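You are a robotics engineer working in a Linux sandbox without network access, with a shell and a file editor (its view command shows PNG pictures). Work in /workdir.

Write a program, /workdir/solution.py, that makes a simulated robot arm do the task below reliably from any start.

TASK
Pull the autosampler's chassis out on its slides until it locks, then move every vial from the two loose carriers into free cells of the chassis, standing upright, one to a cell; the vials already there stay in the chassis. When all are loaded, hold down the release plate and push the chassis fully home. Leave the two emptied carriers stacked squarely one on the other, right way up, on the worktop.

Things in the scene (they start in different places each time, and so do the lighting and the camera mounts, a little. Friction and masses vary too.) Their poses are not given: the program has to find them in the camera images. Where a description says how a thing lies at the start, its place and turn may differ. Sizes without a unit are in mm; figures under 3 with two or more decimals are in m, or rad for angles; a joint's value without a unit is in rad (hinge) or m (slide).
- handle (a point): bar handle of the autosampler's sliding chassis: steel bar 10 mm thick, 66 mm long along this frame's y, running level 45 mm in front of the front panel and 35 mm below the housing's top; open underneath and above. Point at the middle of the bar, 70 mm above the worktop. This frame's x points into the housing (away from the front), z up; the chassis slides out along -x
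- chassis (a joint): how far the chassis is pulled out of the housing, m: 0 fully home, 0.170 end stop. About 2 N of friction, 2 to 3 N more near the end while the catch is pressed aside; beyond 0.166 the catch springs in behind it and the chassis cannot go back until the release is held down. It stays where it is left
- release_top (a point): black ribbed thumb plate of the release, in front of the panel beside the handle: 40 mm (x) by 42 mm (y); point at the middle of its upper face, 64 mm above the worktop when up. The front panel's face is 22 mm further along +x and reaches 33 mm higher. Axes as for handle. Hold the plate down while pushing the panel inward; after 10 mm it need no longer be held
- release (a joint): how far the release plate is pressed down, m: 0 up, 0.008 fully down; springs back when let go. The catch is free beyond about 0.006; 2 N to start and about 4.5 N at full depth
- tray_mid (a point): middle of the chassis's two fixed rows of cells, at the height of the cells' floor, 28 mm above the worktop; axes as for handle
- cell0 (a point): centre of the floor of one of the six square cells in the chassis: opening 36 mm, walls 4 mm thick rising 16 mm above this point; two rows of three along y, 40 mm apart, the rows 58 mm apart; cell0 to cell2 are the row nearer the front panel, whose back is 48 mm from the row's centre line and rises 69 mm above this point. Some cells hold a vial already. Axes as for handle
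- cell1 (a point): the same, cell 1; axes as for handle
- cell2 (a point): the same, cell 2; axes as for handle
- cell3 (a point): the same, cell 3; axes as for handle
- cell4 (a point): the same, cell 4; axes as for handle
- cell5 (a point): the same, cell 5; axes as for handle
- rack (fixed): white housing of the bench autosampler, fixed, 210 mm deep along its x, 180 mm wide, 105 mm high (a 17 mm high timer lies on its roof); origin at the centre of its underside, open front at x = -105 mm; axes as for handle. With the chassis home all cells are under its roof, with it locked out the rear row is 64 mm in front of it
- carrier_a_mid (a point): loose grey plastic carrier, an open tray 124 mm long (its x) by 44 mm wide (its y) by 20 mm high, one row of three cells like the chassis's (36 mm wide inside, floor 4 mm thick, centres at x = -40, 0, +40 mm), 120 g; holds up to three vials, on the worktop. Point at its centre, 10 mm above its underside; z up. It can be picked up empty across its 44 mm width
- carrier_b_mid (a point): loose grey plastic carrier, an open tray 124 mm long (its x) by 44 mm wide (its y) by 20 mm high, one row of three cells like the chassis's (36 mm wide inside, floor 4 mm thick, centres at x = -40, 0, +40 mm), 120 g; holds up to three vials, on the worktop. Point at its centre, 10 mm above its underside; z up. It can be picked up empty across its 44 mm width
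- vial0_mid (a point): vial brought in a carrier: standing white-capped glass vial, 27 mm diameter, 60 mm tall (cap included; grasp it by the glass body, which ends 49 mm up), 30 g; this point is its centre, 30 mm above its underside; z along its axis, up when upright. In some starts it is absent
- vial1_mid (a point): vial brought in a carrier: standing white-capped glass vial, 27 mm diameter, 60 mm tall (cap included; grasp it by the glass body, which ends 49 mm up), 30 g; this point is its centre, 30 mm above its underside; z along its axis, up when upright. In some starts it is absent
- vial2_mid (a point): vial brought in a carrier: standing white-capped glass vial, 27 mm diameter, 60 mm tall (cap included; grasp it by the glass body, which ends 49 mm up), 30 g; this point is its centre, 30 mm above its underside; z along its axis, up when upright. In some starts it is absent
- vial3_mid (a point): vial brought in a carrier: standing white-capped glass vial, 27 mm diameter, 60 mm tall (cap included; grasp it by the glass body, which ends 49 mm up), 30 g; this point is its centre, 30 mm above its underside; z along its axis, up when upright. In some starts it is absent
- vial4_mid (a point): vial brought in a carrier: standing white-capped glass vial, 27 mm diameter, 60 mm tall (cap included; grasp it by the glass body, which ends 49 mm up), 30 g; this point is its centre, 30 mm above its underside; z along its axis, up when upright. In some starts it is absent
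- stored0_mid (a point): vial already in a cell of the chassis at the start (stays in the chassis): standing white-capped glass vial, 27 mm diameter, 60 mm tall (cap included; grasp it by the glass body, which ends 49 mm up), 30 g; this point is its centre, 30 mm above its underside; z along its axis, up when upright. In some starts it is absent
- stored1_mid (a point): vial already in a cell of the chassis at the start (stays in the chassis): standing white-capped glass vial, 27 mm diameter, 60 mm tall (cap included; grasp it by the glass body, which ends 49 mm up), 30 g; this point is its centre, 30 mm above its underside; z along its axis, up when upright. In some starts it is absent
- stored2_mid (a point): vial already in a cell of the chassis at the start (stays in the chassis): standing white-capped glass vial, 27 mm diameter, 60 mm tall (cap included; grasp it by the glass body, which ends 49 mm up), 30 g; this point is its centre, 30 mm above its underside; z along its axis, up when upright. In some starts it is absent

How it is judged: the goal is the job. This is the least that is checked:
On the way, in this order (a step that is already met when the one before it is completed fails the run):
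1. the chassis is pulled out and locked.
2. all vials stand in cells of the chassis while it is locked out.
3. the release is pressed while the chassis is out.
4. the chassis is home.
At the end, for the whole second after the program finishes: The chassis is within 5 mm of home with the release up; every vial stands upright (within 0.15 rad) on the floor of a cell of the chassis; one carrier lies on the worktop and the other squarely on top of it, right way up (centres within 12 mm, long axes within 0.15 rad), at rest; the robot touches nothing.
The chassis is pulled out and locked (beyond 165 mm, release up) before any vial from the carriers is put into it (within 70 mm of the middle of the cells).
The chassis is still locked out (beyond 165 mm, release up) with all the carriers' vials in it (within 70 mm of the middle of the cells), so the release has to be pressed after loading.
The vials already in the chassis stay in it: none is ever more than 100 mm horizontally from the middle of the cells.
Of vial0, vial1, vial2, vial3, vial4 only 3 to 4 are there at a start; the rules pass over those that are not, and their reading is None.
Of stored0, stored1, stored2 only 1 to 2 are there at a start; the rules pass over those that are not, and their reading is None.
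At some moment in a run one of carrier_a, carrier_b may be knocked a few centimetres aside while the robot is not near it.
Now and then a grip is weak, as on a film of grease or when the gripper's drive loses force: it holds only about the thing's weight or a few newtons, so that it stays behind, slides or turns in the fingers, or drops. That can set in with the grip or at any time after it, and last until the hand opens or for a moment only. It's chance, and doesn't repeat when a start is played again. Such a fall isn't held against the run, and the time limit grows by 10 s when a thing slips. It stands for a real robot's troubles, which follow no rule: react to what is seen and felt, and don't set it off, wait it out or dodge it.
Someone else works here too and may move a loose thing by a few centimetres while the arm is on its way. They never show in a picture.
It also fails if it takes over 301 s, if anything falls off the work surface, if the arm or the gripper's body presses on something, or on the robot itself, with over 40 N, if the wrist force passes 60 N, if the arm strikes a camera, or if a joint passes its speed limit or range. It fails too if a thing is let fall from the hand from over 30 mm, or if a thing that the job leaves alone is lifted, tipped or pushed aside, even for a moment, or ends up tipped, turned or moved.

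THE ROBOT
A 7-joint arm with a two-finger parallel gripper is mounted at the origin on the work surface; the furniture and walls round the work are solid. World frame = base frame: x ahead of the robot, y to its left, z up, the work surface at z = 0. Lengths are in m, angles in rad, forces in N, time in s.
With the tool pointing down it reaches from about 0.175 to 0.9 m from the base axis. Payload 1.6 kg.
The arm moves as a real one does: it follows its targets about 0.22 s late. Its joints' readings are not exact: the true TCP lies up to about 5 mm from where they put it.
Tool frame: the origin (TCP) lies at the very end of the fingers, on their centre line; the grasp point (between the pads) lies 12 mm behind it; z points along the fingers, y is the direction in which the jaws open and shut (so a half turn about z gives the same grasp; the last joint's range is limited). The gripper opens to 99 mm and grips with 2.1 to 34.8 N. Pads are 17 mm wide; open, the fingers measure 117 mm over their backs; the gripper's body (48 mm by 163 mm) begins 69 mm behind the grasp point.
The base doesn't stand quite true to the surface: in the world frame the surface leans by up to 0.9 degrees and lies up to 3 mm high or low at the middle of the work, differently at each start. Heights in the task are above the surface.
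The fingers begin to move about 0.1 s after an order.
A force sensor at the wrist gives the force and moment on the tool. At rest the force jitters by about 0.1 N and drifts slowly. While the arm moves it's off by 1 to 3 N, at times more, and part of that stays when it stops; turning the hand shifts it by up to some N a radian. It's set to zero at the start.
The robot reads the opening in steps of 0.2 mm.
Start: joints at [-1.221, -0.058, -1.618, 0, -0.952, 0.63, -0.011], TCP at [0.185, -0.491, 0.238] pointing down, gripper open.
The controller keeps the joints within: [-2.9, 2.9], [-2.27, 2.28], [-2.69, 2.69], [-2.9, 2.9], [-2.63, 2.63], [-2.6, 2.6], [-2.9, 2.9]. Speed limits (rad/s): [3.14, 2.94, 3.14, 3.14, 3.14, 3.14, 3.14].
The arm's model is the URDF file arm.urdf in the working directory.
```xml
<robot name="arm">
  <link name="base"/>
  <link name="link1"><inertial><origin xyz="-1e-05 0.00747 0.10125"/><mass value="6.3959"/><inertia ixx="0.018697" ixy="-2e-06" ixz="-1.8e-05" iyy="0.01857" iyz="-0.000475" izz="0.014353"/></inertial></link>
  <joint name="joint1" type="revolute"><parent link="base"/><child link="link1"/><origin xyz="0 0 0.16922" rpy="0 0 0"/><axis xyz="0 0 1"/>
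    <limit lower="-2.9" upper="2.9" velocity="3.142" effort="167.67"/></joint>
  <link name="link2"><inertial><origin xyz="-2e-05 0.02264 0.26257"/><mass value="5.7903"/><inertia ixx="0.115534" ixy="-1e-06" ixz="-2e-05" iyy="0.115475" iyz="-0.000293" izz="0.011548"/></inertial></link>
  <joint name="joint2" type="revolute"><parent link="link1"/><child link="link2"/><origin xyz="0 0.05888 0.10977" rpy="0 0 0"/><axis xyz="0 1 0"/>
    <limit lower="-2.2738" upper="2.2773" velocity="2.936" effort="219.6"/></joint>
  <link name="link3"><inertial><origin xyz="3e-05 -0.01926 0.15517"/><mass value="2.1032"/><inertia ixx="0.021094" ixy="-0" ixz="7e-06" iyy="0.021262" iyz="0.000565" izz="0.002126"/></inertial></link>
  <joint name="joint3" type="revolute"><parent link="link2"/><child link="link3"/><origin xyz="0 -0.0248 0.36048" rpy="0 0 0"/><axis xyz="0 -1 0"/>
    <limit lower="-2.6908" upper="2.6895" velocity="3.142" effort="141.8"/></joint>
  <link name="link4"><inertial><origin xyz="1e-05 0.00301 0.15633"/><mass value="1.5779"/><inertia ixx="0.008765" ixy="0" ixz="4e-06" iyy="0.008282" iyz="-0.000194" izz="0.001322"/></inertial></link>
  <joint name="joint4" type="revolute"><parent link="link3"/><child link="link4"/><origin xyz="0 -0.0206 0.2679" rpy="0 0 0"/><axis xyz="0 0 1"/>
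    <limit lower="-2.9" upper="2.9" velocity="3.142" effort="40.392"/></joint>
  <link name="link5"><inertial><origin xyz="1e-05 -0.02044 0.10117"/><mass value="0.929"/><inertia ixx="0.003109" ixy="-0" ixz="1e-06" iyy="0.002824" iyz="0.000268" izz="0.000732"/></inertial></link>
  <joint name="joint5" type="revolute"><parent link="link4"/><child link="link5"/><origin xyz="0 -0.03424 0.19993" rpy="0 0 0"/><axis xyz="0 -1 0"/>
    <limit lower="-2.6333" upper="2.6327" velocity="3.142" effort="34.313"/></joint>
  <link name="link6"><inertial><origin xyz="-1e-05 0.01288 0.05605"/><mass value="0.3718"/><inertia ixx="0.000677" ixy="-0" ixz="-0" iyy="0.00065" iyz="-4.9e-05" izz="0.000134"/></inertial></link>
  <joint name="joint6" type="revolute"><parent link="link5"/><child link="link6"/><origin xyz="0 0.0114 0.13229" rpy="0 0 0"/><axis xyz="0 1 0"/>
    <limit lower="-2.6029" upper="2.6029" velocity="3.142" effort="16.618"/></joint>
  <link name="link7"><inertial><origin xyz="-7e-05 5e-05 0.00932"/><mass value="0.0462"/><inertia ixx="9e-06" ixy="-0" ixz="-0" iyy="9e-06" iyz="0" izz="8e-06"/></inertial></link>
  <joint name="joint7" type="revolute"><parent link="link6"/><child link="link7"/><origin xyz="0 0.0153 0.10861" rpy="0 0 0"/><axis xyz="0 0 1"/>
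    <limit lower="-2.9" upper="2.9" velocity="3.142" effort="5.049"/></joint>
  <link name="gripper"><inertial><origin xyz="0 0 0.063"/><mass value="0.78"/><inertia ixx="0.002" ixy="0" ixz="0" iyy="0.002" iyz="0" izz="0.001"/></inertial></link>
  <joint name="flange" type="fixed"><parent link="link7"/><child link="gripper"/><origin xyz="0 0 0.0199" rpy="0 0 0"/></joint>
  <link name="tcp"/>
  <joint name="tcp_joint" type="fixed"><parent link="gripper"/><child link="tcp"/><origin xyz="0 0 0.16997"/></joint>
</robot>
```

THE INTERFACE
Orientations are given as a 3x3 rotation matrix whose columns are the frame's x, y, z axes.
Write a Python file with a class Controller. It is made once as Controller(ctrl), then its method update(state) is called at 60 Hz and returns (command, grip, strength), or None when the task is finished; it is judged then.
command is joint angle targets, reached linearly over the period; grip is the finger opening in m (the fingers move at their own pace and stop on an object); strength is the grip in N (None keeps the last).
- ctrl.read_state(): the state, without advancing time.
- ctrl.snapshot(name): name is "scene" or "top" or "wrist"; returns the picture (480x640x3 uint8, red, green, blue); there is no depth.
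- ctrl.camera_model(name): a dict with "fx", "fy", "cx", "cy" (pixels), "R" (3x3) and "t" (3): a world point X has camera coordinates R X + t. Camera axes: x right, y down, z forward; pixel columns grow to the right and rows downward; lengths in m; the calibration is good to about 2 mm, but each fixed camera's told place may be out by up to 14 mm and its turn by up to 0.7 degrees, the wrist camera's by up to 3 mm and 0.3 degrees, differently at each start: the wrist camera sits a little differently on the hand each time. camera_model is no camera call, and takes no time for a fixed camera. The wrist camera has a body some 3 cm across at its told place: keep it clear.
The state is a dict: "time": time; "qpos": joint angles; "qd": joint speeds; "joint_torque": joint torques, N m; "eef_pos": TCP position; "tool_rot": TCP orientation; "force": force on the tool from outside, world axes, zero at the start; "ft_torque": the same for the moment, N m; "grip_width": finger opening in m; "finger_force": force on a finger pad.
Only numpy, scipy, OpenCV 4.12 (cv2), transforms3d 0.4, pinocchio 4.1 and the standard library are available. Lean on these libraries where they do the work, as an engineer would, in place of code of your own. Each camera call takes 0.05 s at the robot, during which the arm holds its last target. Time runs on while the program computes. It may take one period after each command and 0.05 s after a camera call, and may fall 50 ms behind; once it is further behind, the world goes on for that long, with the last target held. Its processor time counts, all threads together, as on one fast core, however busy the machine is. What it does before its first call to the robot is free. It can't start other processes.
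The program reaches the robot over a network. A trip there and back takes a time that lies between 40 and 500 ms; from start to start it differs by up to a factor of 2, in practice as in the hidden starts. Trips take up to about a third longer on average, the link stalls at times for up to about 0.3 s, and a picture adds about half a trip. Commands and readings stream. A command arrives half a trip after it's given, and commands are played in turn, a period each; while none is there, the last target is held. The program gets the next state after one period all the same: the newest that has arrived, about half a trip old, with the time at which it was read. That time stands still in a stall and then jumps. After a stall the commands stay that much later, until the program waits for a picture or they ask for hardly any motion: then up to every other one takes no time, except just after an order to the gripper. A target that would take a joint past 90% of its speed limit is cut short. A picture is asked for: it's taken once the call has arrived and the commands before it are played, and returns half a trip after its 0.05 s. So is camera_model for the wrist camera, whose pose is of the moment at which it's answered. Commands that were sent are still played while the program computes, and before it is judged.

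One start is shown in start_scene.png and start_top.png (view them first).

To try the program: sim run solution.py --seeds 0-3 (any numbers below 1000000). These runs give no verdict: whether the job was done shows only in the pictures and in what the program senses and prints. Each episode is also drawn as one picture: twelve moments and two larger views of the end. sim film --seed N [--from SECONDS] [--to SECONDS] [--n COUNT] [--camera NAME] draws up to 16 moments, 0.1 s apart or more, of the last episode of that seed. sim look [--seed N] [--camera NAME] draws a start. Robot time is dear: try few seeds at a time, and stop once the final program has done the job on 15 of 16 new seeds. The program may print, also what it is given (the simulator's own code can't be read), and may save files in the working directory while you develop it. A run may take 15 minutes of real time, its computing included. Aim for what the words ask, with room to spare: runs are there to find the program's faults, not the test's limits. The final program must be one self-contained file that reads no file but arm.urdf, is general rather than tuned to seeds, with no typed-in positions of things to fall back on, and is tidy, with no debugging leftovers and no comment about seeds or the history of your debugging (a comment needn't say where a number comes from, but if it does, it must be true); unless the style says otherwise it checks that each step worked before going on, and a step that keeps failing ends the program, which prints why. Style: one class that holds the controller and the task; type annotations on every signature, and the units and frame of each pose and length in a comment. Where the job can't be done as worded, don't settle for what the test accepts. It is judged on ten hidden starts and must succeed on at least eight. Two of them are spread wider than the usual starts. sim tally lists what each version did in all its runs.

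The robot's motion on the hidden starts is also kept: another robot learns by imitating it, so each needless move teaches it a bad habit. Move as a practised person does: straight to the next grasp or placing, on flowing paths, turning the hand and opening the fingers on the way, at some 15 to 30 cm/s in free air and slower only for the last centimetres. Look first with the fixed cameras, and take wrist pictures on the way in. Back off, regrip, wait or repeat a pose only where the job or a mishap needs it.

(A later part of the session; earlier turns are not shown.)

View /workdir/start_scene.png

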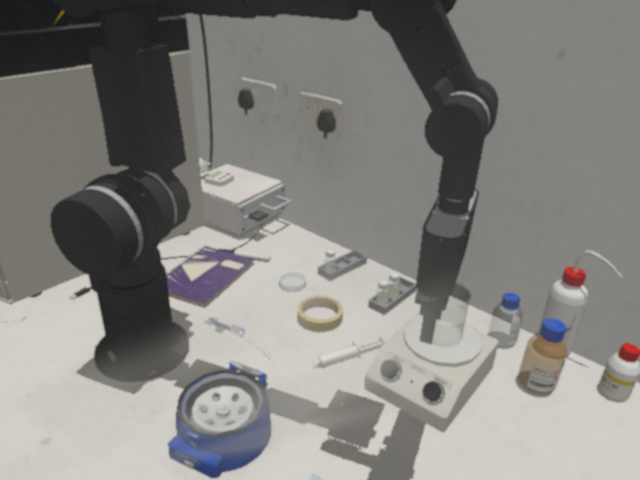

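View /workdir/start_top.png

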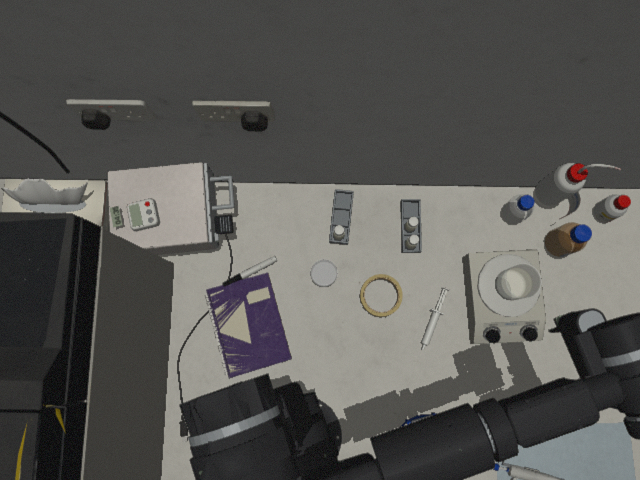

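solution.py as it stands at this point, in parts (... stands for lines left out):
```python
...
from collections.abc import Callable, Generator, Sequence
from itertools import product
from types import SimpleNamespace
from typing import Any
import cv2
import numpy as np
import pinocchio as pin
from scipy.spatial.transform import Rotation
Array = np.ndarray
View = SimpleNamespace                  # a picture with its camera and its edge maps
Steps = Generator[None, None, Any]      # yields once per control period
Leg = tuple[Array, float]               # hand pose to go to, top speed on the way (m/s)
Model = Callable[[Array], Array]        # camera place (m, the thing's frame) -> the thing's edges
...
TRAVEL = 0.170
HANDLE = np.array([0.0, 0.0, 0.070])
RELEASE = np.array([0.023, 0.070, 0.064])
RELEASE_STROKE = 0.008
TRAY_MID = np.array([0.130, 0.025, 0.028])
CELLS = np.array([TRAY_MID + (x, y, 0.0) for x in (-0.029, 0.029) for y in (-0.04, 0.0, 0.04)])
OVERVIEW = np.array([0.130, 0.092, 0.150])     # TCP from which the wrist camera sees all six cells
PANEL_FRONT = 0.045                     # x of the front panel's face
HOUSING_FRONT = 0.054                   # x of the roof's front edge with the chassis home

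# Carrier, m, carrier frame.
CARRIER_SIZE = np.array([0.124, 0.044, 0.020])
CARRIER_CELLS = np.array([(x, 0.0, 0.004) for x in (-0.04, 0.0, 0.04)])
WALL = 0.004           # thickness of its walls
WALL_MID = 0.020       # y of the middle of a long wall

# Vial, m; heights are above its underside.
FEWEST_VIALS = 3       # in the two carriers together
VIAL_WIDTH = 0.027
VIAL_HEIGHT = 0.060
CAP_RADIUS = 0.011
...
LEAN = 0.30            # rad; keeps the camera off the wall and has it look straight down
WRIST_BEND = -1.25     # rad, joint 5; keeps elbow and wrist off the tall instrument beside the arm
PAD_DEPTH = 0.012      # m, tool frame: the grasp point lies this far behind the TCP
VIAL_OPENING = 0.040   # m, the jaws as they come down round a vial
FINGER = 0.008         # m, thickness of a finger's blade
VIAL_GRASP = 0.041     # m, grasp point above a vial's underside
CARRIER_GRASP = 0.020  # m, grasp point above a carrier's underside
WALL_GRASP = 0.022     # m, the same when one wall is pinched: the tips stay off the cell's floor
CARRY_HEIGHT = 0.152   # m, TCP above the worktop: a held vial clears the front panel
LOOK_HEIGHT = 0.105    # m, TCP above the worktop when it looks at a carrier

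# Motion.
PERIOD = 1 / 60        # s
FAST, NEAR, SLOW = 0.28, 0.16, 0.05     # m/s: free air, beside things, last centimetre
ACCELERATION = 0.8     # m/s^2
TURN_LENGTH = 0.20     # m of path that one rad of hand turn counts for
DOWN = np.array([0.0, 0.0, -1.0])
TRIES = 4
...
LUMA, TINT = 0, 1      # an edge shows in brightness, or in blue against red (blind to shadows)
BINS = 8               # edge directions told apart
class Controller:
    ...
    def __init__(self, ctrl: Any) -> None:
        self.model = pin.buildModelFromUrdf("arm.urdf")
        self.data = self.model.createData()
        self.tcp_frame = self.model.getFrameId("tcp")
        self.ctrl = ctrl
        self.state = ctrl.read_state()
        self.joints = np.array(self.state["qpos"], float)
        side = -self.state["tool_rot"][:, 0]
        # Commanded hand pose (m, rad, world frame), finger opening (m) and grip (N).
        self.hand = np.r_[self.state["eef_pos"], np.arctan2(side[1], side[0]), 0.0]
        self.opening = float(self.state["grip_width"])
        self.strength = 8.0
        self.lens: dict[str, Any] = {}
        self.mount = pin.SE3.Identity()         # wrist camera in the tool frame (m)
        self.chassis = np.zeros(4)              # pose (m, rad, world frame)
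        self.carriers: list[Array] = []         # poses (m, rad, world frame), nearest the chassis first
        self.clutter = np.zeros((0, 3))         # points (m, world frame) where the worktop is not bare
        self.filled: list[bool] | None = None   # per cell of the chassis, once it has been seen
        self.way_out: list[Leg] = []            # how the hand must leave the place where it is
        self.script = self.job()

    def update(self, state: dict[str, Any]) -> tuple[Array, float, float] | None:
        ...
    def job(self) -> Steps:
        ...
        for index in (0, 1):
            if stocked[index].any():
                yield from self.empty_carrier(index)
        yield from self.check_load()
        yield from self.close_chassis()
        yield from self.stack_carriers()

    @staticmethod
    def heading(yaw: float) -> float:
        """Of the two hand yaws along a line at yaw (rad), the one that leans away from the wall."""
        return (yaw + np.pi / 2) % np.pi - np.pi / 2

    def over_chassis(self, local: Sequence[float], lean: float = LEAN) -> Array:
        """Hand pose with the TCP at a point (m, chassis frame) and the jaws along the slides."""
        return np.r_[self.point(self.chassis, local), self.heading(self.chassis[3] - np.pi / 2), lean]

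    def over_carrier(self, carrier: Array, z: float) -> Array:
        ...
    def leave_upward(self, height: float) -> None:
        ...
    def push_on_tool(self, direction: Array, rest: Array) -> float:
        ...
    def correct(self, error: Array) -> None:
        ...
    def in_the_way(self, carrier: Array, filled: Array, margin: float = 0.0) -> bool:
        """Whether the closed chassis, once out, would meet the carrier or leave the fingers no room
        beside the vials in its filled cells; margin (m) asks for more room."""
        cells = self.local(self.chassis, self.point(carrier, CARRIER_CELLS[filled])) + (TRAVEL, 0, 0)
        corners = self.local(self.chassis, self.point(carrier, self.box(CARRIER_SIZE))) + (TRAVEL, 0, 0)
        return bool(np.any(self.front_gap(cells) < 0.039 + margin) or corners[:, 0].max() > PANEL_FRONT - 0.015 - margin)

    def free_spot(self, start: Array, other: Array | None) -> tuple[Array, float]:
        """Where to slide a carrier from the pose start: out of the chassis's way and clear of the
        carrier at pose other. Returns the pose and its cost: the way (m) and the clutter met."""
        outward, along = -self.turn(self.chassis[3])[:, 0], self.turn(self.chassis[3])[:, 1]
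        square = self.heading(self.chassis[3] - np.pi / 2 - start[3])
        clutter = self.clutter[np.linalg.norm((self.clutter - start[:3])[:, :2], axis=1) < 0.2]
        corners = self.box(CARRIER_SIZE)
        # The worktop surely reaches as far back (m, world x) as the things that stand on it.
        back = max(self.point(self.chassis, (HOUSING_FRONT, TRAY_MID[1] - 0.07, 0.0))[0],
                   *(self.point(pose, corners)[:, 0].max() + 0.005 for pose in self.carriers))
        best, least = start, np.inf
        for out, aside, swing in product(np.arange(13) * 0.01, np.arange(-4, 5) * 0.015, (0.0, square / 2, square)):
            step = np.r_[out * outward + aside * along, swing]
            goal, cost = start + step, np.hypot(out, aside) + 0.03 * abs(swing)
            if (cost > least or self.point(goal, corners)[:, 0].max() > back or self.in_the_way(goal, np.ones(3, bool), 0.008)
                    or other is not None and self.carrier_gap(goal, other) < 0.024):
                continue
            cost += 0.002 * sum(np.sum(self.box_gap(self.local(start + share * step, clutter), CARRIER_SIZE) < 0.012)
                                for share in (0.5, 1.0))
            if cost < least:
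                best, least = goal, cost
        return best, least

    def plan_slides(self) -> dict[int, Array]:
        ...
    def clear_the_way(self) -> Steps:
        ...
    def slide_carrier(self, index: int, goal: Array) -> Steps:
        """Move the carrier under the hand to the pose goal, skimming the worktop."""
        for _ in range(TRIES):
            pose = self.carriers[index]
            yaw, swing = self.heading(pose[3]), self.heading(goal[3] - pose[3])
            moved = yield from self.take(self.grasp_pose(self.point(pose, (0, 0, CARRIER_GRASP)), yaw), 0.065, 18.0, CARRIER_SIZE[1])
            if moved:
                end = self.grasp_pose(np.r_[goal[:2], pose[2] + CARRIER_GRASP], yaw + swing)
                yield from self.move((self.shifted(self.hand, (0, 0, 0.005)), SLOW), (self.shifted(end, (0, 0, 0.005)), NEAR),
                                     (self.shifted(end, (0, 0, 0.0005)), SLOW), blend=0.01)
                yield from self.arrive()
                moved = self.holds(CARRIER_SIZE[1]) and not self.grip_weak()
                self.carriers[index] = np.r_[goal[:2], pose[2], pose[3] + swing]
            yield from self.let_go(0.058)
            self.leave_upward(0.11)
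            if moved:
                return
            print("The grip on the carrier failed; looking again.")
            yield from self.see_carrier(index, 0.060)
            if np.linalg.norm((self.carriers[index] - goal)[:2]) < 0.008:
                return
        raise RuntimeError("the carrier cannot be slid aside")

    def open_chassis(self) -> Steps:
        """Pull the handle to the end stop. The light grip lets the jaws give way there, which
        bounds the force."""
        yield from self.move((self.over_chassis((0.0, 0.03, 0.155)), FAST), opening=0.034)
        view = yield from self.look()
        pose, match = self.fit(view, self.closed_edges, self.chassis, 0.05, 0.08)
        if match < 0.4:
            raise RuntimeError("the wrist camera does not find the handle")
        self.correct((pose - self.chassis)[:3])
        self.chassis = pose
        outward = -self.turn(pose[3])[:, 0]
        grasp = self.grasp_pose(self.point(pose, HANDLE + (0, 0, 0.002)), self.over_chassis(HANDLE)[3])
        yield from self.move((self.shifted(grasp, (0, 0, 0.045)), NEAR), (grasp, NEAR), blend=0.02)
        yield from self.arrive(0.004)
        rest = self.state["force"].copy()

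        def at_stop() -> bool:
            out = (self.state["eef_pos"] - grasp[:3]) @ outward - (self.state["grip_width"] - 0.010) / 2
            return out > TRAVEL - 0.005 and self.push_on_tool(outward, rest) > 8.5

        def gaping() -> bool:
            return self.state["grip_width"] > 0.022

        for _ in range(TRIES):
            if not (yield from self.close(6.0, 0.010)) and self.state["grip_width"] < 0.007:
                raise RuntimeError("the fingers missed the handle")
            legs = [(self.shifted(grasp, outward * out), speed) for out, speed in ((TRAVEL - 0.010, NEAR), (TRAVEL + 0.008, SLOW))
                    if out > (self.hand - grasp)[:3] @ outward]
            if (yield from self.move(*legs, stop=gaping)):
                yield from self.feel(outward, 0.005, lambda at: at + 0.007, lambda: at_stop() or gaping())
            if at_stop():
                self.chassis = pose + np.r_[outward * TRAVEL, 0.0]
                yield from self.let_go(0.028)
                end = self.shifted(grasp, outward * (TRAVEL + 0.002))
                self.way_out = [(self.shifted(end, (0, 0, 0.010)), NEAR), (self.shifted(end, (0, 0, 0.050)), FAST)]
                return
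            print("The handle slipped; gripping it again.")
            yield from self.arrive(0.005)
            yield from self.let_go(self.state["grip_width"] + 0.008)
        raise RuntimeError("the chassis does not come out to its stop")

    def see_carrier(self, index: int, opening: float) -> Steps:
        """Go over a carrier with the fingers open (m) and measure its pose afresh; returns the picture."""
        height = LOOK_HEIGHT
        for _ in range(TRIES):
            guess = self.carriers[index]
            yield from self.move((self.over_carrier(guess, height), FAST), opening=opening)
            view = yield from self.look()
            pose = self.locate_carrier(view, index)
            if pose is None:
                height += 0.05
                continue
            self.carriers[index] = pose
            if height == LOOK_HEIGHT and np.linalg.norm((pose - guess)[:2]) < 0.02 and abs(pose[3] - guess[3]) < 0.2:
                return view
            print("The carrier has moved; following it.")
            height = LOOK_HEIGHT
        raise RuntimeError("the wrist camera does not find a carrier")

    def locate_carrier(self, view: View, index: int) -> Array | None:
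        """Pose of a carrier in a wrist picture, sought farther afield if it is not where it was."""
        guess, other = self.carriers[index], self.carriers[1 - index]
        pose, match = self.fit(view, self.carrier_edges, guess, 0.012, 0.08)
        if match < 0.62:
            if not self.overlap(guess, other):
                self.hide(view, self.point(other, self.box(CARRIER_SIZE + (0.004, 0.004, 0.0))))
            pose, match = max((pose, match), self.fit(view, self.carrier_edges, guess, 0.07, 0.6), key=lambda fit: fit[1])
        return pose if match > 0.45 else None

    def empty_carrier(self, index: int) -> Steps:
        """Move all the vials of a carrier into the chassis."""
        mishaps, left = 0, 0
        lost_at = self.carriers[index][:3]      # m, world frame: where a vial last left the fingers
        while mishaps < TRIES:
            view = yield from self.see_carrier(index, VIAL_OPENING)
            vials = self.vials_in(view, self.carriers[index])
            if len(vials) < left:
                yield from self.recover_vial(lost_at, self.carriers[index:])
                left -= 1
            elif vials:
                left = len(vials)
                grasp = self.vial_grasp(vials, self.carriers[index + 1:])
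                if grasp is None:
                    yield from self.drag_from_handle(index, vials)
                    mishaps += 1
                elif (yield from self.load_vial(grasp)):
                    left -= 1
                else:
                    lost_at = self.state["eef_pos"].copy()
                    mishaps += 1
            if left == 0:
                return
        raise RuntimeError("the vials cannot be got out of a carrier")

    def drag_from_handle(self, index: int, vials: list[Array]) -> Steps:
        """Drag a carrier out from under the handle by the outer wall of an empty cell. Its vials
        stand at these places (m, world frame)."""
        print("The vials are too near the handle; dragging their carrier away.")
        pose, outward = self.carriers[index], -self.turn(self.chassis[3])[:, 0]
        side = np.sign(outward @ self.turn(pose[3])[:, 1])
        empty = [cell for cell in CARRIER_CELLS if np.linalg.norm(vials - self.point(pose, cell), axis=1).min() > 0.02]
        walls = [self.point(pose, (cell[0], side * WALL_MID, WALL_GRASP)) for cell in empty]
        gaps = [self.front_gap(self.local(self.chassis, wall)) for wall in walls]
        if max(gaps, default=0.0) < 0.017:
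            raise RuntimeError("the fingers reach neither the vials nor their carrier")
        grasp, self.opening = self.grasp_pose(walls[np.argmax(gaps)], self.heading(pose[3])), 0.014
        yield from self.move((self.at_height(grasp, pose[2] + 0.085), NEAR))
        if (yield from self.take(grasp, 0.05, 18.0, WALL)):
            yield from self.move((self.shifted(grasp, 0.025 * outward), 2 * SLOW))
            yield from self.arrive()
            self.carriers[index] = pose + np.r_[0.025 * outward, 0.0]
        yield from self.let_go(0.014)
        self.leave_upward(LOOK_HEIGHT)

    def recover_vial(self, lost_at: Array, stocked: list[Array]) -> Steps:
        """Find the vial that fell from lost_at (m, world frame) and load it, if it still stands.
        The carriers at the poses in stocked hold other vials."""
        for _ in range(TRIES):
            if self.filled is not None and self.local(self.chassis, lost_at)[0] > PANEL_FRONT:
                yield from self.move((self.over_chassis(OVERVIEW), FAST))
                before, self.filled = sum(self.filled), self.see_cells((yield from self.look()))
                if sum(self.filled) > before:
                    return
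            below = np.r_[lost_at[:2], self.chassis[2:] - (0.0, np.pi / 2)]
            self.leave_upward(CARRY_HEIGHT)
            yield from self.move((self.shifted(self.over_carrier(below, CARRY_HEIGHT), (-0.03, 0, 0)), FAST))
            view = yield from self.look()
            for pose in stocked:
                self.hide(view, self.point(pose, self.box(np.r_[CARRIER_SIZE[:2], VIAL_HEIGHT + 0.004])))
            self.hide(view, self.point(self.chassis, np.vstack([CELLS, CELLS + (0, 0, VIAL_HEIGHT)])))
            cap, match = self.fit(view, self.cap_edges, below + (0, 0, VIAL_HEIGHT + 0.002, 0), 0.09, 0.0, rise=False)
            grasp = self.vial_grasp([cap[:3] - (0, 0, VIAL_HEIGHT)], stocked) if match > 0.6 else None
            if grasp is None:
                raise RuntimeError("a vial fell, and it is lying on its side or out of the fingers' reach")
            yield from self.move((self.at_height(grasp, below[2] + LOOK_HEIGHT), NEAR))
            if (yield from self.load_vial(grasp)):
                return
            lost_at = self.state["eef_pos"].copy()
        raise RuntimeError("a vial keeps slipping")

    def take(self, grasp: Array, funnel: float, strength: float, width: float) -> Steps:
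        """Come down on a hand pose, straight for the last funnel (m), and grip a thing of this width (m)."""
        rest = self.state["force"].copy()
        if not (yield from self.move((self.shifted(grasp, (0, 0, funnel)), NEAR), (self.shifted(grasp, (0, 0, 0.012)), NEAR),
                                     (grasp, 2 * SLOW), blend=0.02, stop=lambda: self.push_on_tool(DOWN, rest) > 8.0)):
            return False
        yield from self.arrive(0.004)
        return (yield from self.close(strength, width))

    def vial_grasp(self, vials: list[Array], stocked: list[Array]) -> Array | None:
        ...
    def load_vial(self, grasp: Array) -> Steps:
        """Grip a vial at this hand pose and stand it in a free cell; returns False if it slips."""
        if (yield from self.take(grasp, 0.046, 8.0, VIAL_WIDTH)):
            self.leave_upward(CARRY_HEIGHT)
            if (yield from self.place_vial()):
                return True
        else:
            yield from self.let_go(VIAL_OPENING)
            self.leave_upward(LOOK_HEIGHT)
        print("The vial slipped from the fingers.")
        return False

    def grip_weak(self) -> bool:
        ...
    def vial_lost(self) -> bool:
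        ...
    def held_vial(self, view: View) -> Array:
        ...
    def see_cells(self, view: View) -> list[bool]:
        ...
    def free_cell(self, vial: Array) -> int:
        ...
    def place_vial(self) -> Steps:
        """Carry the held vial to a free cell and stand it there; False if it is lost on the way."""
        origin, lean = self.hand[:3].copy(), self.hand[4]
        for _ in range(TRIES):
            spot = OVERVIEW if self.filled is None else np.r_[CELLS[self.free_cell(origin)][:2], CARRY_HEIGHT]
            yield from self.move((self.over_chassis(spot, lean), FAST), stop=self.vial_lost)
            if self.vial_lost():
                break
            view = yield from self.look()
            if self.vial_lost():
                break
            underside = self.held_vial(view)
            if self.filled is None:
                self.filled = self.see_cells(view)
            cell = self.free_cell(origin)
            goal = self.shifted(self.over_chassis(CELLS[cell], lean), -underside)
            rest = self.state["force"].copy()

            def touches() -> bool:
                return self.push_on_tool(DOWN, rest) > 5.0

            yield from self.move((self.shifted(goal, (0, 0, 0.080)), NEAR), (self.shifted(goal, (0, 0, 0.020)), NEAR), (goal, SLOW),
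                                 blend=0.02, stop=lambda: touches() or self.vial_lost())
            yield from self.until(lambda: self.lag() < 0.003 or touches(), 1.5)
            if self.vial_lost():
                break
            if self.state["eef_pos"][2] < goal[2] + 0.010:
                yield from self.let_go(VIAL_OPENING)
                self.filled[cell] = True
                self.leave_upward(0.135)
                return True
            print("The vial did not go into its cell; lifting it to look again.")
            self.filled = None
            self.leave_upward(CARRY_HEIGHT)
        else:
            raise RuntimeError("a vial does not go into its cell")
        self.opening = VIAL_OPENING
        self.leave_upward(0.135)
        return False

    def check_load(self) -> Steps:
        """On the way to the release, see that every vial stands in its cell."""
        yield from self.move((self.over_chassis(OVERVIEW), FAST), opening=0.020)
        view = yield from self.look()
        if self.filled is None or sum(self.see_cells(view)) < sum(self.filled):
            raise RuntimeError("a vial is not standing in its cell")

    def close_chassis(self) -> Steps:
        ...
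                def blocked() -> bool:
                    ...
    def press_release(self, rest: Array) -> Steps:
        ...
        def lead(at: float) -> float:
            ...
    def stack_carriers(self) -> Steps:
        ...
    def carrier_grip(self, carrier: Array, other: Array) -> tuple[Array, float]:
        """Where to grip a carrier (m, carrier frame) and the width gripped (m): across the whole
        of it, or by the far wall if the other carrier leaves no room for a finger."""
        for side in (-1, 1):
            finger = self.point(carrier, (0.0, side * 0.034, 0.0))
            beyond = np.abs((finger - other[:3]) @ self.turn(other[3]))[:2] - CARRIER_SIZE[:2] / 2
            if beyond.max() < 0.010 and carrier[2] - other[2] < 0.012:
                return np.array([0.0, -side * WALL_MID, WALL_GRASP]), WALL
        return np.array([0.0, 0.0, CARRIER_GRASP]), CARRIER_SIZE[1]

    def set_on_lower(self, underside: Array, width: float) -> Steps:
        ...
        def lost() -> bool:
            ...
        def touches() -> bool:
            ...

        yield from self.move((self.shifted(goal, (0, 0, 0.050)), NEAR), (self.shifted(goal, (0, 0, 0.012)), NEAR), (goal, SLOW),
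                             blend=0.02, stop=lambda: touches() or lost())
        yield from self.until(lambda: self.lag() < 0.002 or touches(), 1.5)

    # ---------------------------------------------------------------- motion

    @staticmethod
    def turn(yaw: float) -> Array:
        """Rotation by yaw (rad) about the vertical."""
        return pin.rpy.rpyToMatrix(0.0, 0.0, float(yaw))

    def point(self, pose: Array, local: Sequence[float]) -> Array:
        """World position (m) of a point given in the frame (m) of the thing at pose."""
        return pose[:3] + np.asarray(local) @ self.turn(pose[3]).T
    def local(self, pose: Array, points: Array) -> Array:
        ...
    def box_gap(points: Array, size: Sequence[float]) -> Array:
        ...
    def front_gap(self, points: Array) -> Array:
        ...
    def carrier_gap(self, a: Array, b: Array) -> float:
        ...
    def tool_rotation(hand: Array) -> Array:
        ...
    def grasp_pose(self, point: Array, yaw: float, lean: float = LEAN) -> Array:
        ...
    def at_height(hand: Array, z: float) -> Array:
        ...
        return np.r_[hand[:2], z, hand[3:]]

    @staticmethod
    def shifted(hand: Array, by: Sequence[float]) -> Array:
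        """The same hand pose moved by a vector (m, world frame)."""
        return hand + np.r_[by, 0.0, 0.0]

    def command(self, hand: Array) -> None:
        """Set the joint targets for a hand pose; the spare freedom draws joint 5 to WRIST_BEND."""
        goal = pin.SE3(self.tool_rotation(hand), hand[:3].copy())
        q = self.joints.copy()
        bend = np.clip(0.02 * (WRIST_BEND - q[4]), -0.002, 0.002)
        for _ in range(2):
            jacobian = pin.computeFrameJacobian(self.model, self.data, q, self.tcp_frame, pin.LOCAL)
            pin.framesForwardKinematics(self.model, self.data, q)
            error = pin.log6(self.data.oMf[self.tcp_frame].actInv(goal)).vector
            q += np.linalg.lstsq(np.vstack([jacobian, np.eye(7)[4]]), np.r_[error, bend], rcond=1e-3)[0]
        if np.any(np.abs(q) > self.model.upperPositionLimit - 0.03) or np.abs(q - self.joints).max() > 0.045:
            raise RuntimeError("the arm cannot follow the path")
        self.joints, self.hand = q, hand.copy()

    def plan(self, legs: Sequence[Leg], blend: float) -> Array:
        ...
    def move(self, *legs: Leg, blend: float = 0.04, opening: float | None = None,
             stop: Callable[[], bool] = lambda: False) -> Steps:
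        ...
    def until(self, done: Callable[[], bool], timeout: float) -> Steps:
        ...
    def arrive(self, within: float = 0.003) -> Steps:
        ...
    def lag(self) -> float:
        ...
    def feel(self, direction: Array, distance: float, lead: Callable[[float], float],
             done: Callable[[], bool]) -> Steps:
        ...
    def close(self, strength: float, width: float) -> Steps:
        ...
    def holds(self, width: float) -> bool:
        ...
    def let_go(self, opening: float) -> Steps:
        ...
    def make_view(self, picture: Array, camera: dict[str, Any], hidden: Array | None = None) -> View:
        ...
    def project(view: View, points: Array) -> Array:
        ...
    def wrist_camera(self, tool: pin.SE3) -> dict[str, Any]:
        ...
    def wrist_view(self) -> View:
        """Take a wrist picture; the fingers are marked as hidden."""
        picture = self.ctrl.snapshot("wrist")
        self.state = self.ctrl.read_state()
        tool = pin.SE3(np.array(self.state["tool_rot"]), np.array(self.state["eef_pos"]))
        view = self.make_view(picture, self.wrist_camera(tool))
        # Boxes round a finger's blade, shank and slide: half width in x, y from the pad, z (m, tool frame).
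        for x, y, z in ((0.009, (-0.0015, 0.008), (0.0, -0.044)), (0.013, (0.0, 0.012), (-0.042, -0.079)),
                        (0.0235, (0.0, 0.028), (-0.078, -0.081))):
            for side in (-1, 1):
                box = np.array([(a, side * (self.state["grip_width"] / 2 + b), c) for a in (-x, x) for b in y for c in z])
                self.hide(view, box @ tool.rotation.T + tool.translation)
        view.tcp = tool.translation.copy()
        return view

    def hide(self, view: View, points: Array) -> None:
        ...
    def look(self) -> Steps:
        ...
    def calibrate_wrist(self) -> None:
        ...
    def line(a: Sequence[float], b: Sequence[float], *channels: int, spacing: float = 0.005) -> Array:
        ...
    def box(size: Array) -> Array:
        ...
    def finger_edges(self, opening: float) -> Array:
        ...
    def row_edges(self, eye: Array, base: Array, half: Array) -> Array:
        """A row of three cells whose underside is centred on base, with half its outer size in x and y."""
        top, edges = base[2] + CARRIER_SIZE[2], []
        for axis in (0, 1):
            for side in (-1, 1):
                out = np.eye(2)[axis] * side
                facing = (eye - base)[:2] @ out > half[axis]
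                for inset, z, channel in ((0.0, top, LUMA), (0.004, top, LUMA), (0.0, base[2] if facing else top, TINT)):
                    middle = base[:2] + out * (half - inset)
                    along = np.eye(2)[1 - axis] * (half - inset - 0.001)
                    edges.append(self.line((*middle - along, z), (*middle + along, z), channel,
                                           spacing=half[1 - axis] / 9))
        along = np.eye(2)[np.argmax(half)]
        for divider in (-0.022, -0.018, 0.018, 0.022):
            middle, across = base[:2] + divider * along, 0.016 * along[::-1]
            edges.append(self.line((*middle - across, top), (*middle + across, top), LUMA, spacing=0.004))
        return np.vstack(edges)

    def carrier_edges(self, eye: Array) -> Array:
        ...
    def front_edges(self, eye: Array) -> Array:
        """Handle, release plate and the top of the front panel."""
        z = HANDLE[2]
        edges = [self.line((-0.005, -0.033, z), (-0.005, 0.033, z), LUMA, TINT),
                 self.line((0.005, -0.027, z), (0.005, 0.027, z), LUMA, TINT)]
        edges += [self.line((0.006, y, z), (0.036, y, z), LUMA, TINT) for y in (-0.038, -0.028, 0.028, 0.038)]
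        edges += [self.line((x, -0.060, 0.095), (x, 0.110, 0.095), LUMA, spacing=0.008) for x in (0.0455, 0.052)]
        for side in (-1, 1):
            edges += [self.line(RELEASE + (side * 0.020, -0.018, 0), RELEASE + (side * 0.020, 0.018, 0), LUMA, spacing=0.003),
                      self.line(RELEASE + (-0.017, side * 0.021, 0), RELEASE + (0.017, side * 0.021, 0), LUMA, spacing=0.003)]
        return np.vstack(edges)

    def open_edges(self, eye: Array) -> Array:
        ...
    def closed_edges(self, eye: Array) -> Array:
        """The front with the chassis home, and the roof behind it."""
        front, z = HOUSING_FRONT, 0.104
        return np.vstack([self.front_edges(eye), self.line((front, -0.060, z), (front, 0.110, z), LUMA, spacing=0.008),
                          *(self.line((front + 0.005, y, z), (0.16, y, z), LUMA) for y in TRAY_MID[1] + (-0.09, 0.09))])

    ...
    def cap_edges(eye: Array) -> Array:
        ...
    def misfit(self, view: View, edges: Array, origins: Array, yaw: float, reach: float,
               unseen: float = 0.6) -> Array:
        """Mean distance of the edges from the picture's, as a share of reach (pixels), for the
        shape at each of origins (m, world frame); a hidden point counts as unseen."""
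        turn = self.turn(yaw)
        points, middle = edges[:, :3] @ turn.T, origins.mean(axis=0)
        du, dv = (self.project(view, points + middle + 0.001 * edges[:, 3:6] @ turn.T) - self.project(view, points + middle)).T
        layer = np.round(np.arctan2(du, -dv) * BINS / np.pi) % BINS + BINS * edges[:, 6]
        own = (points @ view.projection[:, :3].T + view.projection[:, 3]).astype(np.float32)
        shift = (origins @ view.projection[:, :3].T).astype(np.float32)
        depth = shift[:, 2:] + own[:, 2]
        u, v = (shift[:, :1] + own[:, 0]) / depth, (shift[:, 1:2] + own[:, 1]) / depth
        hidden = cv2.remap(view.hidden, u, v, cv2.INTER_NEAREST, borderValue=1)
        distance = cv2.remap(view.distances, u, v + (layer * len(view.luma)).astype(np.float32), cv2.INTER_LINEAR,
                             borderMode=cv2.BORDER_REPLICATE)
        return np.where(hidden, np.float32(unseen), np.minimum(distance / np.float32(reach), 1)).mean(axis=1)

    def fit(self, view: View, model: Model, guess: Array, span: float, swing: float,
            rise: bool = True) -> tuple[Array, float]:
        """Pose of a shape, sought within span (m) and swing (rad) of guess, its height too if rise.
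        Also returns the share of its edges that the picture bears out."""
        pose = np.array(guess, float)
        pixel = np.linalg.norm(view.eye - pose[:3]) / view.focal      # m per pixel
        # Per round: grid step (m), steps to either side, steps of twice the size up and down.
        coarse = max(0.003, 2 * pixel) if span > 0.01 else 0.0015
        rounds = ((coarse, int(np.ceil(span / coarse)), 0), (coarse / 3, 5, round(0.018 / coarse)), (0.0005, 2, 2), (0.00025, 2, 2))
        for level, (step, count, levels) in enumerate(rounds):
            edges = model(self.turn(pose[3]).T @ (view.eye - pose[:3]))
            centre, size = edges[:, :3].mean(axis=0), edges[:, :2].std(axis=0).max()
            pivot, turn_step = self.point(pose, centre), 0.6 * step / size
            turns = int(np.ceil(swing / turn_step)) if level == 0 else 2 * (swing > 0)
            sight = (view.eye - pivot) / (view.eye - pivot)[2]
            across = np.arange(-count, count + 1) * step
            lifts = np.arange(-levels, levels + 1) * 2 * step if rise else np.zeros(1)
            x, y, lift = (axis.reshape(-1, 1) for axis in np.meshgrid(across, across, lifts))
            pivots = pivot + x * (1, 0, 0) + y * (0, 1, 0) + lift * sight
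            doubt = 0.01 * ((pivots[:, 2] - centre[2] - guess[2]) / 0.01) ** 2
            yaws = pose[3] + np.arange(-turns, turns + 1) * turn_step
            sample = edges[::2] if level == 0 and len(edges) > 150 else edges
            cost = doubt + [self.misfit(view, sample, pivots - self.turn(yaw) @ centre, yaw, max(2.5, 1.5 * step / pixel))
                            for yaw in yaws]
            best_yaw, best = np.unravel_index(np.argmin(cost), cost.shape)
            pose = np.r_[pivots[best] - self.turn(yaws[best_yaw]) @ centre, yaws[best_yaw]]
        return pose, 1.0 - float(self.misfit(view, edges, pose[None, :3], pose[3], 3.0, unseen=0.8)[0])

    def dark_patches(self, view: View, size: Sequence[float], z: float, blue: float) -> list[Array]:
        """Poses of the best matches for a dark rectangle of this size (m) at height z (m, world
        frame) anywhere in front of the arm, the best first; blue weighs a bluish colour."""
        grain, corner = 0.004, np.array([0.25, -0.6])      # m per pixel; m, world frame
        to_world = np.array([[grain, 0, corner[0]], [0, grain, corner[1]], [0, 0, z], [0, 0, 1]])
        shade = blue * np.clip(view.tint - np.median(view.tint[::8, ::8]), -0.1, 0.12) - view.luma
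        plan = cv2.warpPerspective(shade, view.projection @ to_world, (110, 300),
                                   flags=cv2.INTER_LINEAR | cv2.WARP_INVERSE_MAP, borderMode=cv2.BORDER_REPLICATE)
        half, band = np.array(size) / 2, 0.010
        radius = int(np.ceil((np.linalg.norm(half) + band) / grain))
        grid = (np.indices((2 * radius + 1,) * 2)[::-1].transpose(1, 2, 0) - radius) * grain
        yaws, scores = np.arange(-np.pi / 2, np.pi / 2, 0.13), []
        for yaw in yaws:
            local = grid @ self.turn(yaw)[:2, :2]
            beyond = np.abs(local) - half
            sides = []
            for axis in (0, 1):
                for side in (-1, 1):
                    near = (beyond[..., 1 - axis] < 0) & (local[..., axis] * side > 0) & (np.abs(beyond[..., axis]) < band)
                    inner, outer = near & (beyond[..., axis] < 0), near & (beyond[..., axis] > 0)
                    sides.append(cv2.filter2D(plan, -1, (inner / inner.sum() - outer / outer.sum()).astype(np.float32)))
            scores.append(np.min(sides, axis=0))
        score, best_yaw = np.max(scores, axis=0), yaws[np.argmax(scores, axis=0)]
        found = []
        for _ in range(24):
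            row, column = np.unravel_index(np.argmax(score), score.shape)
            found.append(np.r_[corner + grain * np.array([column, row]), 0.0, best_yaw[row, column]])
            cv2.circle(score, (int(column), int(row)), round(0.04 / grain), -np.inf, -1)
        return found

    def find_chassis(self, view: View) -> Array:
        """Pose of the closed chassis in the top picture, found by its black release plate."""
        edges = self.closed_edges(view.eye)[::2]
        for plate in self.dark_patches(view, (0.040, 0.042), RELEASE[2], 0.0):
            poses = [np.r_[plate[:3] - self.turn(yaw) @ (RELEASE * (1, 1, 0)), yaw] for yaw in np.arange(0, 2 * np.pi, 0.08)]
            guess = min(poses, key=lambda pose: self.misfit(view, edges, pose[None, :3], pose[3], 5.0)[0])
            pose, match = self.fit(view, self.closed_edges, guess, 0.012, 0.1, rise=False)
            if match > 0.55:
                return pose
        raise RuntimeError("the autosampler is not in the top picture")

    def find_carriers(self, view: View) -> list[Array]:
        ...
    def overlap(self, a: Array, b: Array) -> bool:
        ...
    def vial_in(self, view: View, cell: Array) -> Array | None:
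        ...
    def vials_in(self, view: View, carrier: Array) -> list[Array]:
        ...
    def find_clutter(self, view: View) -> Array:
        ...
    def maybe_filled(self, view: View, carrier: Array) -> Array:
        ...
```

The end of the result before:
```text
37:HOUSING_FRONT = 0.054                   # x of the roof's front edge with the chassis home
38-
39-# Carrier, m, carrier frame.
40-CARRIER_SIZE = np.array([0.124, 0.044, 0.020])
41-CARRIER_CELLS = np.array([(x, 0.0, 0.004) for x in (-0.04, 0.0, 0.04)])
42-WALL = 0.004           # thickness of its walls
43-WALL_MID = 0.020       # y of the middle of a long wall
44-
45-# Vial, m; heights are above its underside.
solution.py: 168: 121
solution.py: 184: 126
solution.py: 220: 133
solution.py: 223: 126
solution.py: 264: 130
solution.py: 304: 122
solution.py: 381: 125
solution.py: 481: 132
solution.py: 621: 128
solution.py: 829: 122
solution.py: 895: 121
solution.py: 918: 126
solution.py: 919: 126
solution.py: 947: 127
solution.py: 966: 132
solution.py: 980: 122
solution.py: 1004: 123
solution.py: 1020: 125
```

```bash
cd /workdir && cat dev/v.py | head -30; cat > dev/t6.py <<'E'
from v import *
import os
if not os.path.exists('data/starts.pkl'):
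    S=[]
    for f in sorted(glob.glob('data/tl/*')):
        im=cv2.imread(f)[...,::-1].copy(); v=c.make_view(im,D['top'][1])
        c.chassis=p=c.find_chassis(v); fs=c.find_carriers(v)
        fs.sort(key=lambda x:np.linalg.norm((x-p)[:2])); c.carriers=fs
        st=[c.maybe_filled(v,x) for x in fs]
        if c.in_the_way(fs[0],st[0]):
            c.clutter=c.find_clutter(v)
            for i,s in c.plan_slides().items(): fs[i]=fs[i]+s
        S.append((p,fs,st))
    pickle.dump(S,open('data/starts.pkl','wb'))
S=pickle.load(open('data/starts.pkl','rb')); rng=np.random.default_rng(0)
for d in (0,0.03,0.045):
  bad=n=0
  for p,fs,st in S:
    c.chassis=np.r_[c.point(p,(-.17,0,0)),p[3]]; c.filled=None
    for k in range(1 if d==0 else 4):
        a=rng.uniform(0,6.283); q=fs[0]+(d*np.cos(a),d*np.sin(a),0,rng.uniform(-.2,.2)*(d>0))
        vs=list(c.point(q,S_.CARRIER_CELLS[st[0]])) if 0 else list(c.point(q,np.array([(x,0,.004) for x in (-.04,0,.04)])[st[0]]))
        n+=1
        while vs:
            g=c.vial_grasp(vs,[fs[1]])
            if g is None: bad+=1;break
            vs.pop(int(np.argmin([np.linalg.norm((x-g[:3])[:2]) for x in vs])))
  print(d,bad/n)
print(np.bincount([s[2][0].sum() for s in S]))
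E
python dev/t6.py
```

```text
import sys; sys.path[:0]=['.','dev']
from u import *
import glob,time,solution as S, pinocchio as pin
D=pickle.load(open('data/start_0.pkl','rb'))
class Fake:
    im=None; st=D['state']
    def read_state(s): return s.st
    def snapshot(s,n): return s.im
    def camera_model(s,n): return D[n][1]
F=Fake(); c=S.Controller(F)
def draw(im,view,model,pose,k=1,col=None):
    e=model(c.turn(pose[3]).T@(view.eye-pose[:3]))
    for p,ch in zip(c.project(view,c.point(pose,e[:,:3])),e[:,6]):
        cv2.circle(im,tuple(int(round(((x+.5)*k-.5)*16)) for x in p),16,col or ((0,0,255),(0,255,0))[int(ch)],-1,cv2.LINE_AA,4)
def wv(x):
    F.im=x[1];F.st=x[3]; return c.wrist_view()
def big(im,k=2): return cv2.resize(im[...,::-1],None,fx=k,fy=k)
def sheet(ims,n,name):
    ims=list(ims)+[ims[0]*0]*(-len(ims)%n); cv2.imwrite(name,np.vstack([np.hstack(ims[i:i+n]) for i in range(0,len(ims),n)]))
0 0.0
0.03 0.00875
0.045 0.0575
[ 2 61 88 49]
```

```bash
cd /workdir && cat > dev/p10.py <<'E'
exec(open('dev/ed.py').read())
between("    def drag_from_handle(", "    def recover_vial(", "")
rep('''                    yield from self.drag_from_handle(index, vials)
                    mishaps += 1
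                elif (yield''','''                    raise RuntimeError("the fingers have no room beside the vials")
                if (yield''')
rep('raise RuntimeError("the vials cannot be got out of a carrier")','raise RuntimeError("a vial keeps slipping")')
between("            if self.filled is not None and self.local(self.chassis, lost_at)","            view = yield from self.look()\n            for pose in stocked",'''            x, y, _ = self.local(self.chassis, lost_at)
            self.leave_upward(CARRY_HEIGHT)
            if self.filled is not None and x > PANEL_FRONT:
                yield from self.move((self.over_chassis(OVERVIEW), FAST))
                before, self.filled = sum(self.filled), self.see_cells((yield from self.look()))
                if sum(self.filled) > before:
                    return
            yield from self.move((self.over_chassis((x, y + 0.045, CARRY_HEIGHT)), FAST))
''')
rep('''            cap, match = self.fit(view, self.cap_edges, below + (0, 0, VIAL_HEIGHT + 0.002, 0), 0.09, 0.0, rise=False)
''','''            guess = np.r_[lost_at[:2], self.chassis[2] + VIAL_HEIGHT + 0.002, 0.0]
            cap, match = self.fit(view, self.cap_edges, guess, 0.09, 0.0, rise=False)
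''')
rep("below[2] + LOOK_HEIGHT","self.chassis[2] + LOOK_HEIGHT")
rep('''        for _ in range(TRIES):
            spot = OVERVIEW if self.filled is None else''','''        for attempt in range(TRIES):
            survey = self.filled is None or attempt > 0
            spot = OVERVIEW if survey else''')
rep('''            if self.filled is None:
                self.filled = self.see_cells(view)
''','''            if survey:
                self.filled = self.see_cells(view)
''')
rep('''lifting it to look again.")
            self.filled = None
''','''lifting it to look again.")
''')
rep('''        """On the way to the release, see that every vial stands in its cell."""
''','''        """On the way to the release, see that every vial stands in its cell."""
        if self.filled is None:
            raise RuntimeError("no vial was found in the carriers")
''')
rep("if self.filled is None or sum(self.see_cells","if sum(self.see_cells")
rep('''WALL = 0.004           # thickness of its walls
WALL_MID = 0.020       # y of the middle of a long wall
''','''WALL = 0.004           # thickness of its walls
''')
rep("WALL_GRASP = 0.022     # m, the same when one wall is pinched: the tips stay off the cell's floor\n","")
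rep("np.array([0.0, -side * WALL_MID, WALL_GRASP]), WALL","np.array([0.0, -side * (CARRIER_SIZE[1] - WALL) / 2, CARRIER_GRASP + 0.002]), WALL")
# long lines
rep('''        return bool(np.any(self.front_gap(cells) < 0.039 + margin) or corners[:, 0].max() > PANEL_FRONT - 0.015 - margin)
''','''        cramped = np.any(self.front_gap(cells) < 0.039 + margin)
        return bool(cramped or corners[:, 0].max() > PANEL_FRONT - 0.015 - margin)
''')
rep('''> back or self.in_the_way(goal, np.ones(3, bool), 0.008)
''','''> back
                    or self.in_the_way(goal, np.ones(3, bool), 0.008)
''')
rep('''            moved = yield from self.take(self.grasp_pose(self.point(pose, (0, 0, CARRIER_GRASP)), yaw), 0.065, 18.0, CARRIER_SIZE[1])
''','''            grasp = self.grasp_pose(self.point(pose, (0, 0, CARRIER_GRASP)), yaw)
            moved = yield from self.take(grasp, 0.065, 18.0, CARRIER_SIZE[1])
''')
rep('''yield from self.move((self.shifted(self.hand, (0, 0, 0.005)), SLOW), (self.shifted(end, (0, 0, 0.005)), NEAR),
                                     (self.shifted(end, (0, 0, 0.0005)), SLOW), blend=0.01)''','''yield from self.move((self.raised(self.hand, 0.005), SLOW), (self.raised(end, 0.005), NEAR),
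                                     (self.raised(end, 0.0005), SLOW), blend=0.01)''')
import re
s=re.sub(r"self\.shifted\((\w+), \(0, 0, ([\w.]+)\)\)",r"self.raised(\1, \2)",s)
rep('''    def command(self''','''    def raised(self, hand: Array, by: float) -> Array:
        """The same hand pose, higher by this much (m)."""
        return self.shifted(hand, (0.0, 0.0, by))

    def command(self''')
rep('''            legs = [(self.shifted(grasp, outward * out), speed) for out, speed in ((TRAVEL - 0.010, NEAR), (TRAVEL + 0.008, SLOW))
''','''            legs = [(self.shifted(grasp, outward * out), speed)
                    for out, speed in ((TRAVEL - 0.010, NEAR), (TRAVEL + 0.008, SLOW))
''')
rep('''            pose, match = max((pose, match), self.fit(view, self.carrier_edges, guess, 0.07, 0.6), key=lambda fit: fit[1])
''','''            afield = self.fit(view, self.carrier_edges, guess, 0.07, 0.6)
            pose, match = max((pose, match), afield, key=lambda fit: fit[1])
''')
between("        if not (yield from self.move((self.raised(grasp, funnel)","            return False\n",'''        legs = (self.raised(grasp, funnel), NEAR), (self.raised(grasp, 0.012), NEAR), (grasp, 2 * SLOW)
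        if not (yield from self.move(*legs, blend=0.02, stop=lambda: self.push_on_tool(DOWN, rest) > 8.0)):
''')
rep('''                box = np.array([(a, side * (self.state["grip_width"] / 2 + b), c) for a in (-x, x) for b in y for c in z])
''','''                box = np.array(list(product((-x, x), side * (self.state["grip_width"] / 2 + np.array(y)), z)))
''')
between("            edges += [self.line(RELEASE + (side * 0.020","        return np.vstack(edges)",'''            for a, b in (((side * 0.020, -0.018, 0), (side * 0.020, 0.018, 0)),
                         ((-0.017, side * 0.021, 0), (0.017, side * 0.021, 0))):
                edges.append(self.line(RELEASE + a, RELEASE + b, LUMA, spacing=0.003))
''')
between("        return np.vstack([self.front_edges(eye), self.line((front","\n    @staticmethod\n    def cap_edges",'''        sides = [self.line((front + 0.005, y, z), (0.16, y, z), LUMA) for y in TRAY_MID[1] + (-0.09, 0.09)]
        brow = self.line((front, -0.060, z), (front, 0.110, z), LUMA, spacing=0.008)
        return np.vstack([self.front_edges(eye), brow, *sides])
''')
rep('''        du, dv = (self.project(view, points + middle + 0.001 * edges[:, 3:6] @ turn.T) - self.project(view, points + middle)).T
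''','''        onward = points + 0.001 * edges[:, 3:6] @ turn.T
        du, dv = (self.project(view, onward + middle) - self.project(view, points + middle)).T
''')
rep('''round(0.018 / coarse)), (0.0005, 2, 2)''','''round(0.018 / coarse)),
                  (0.0005, 2, 2)''')
rep('''            cost = doubt + [self.misfit(view, sample, pivots - self.turn(yaw) @ centre, yaw, max(2.5, 1.5 * step / pixel))
                            for yaw in yaws]
''','''            reach = max(2.5, 1.5 * step / pixel)
            cost = doubt + [self.misfit(view, sample, pivots - self.turn(yaw) @ centre, yaw, reach) for yaw in yaws]
''')
rep('''                    near = (beyond[..., 1 - axis] < 0) & (local[..., axis] * side > 0) & (np.abs(beyond[..., axis]) < band)
''','''                    near = (beyond[..., 1 - axis] < 0) & (np.abs(local[..., axis] - side * half[axis]) < band)
''')
rep('''(RELEASE * (1, 1, 0)), yaw] for yaw in''','''(RELEASE * (1, 1, 0)), yaw]
                     for yaw in''')
rep('''        """Come down on a hand pose, straight for the last funnel (m), and grip a thing of this width (m)."""''','''        """Come down on a hand pose, straight for the last funnel (m), and grip a thing of this width (m)
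        with strength (N); returns whether it is held."""''')
rep("        self.chassis = np.zeros(4)              # pose (m, rad, world frame)","        self.chassis = np.zeros(4)              # pose (m, rad, world frame), as far out as it was pulled")
save()
E
python dev/p10.py; awk 'length>120{print FILENAME": "FNR": "length}' solution.py; python -m pyflakes solution.py 2>&1 | head; python - <<'E'
import ast,re
s=open('/workdir/solution.py').read(); t=ast.parse(s)
for n in ast.walk(t):
    if isinstance(n,ast.FunctionDef):
        if n.returns is None or any(a.annotation is None for a in n.args.args+n.args.kwonlyargs+([n.args.vararg] if n.args.vararg else []) if a.arg!='self'): print('ann',n.name)
        if not ast.get_docstring(n): print('doc',n.name)
        if len(re.findall(r'\b'+n.name+r'\b',s))<2: print('unused',n.name)
for n in re.findall(r'^([A-Z_]+) =',s,re.M):
    if len(re.findall(r'\b'+n+r'\b',s))<2: print('unused',n)
E
```

```text
solution.py: 885: 121
solution.py:20:1: 'scipy.spatial.transform.Rotation' imported but unused
doc __init__
unused __init__
unused update
doc at_stop
doc gaping
doc lead
doc lost
doc touches
doc touches
doc blocked
```

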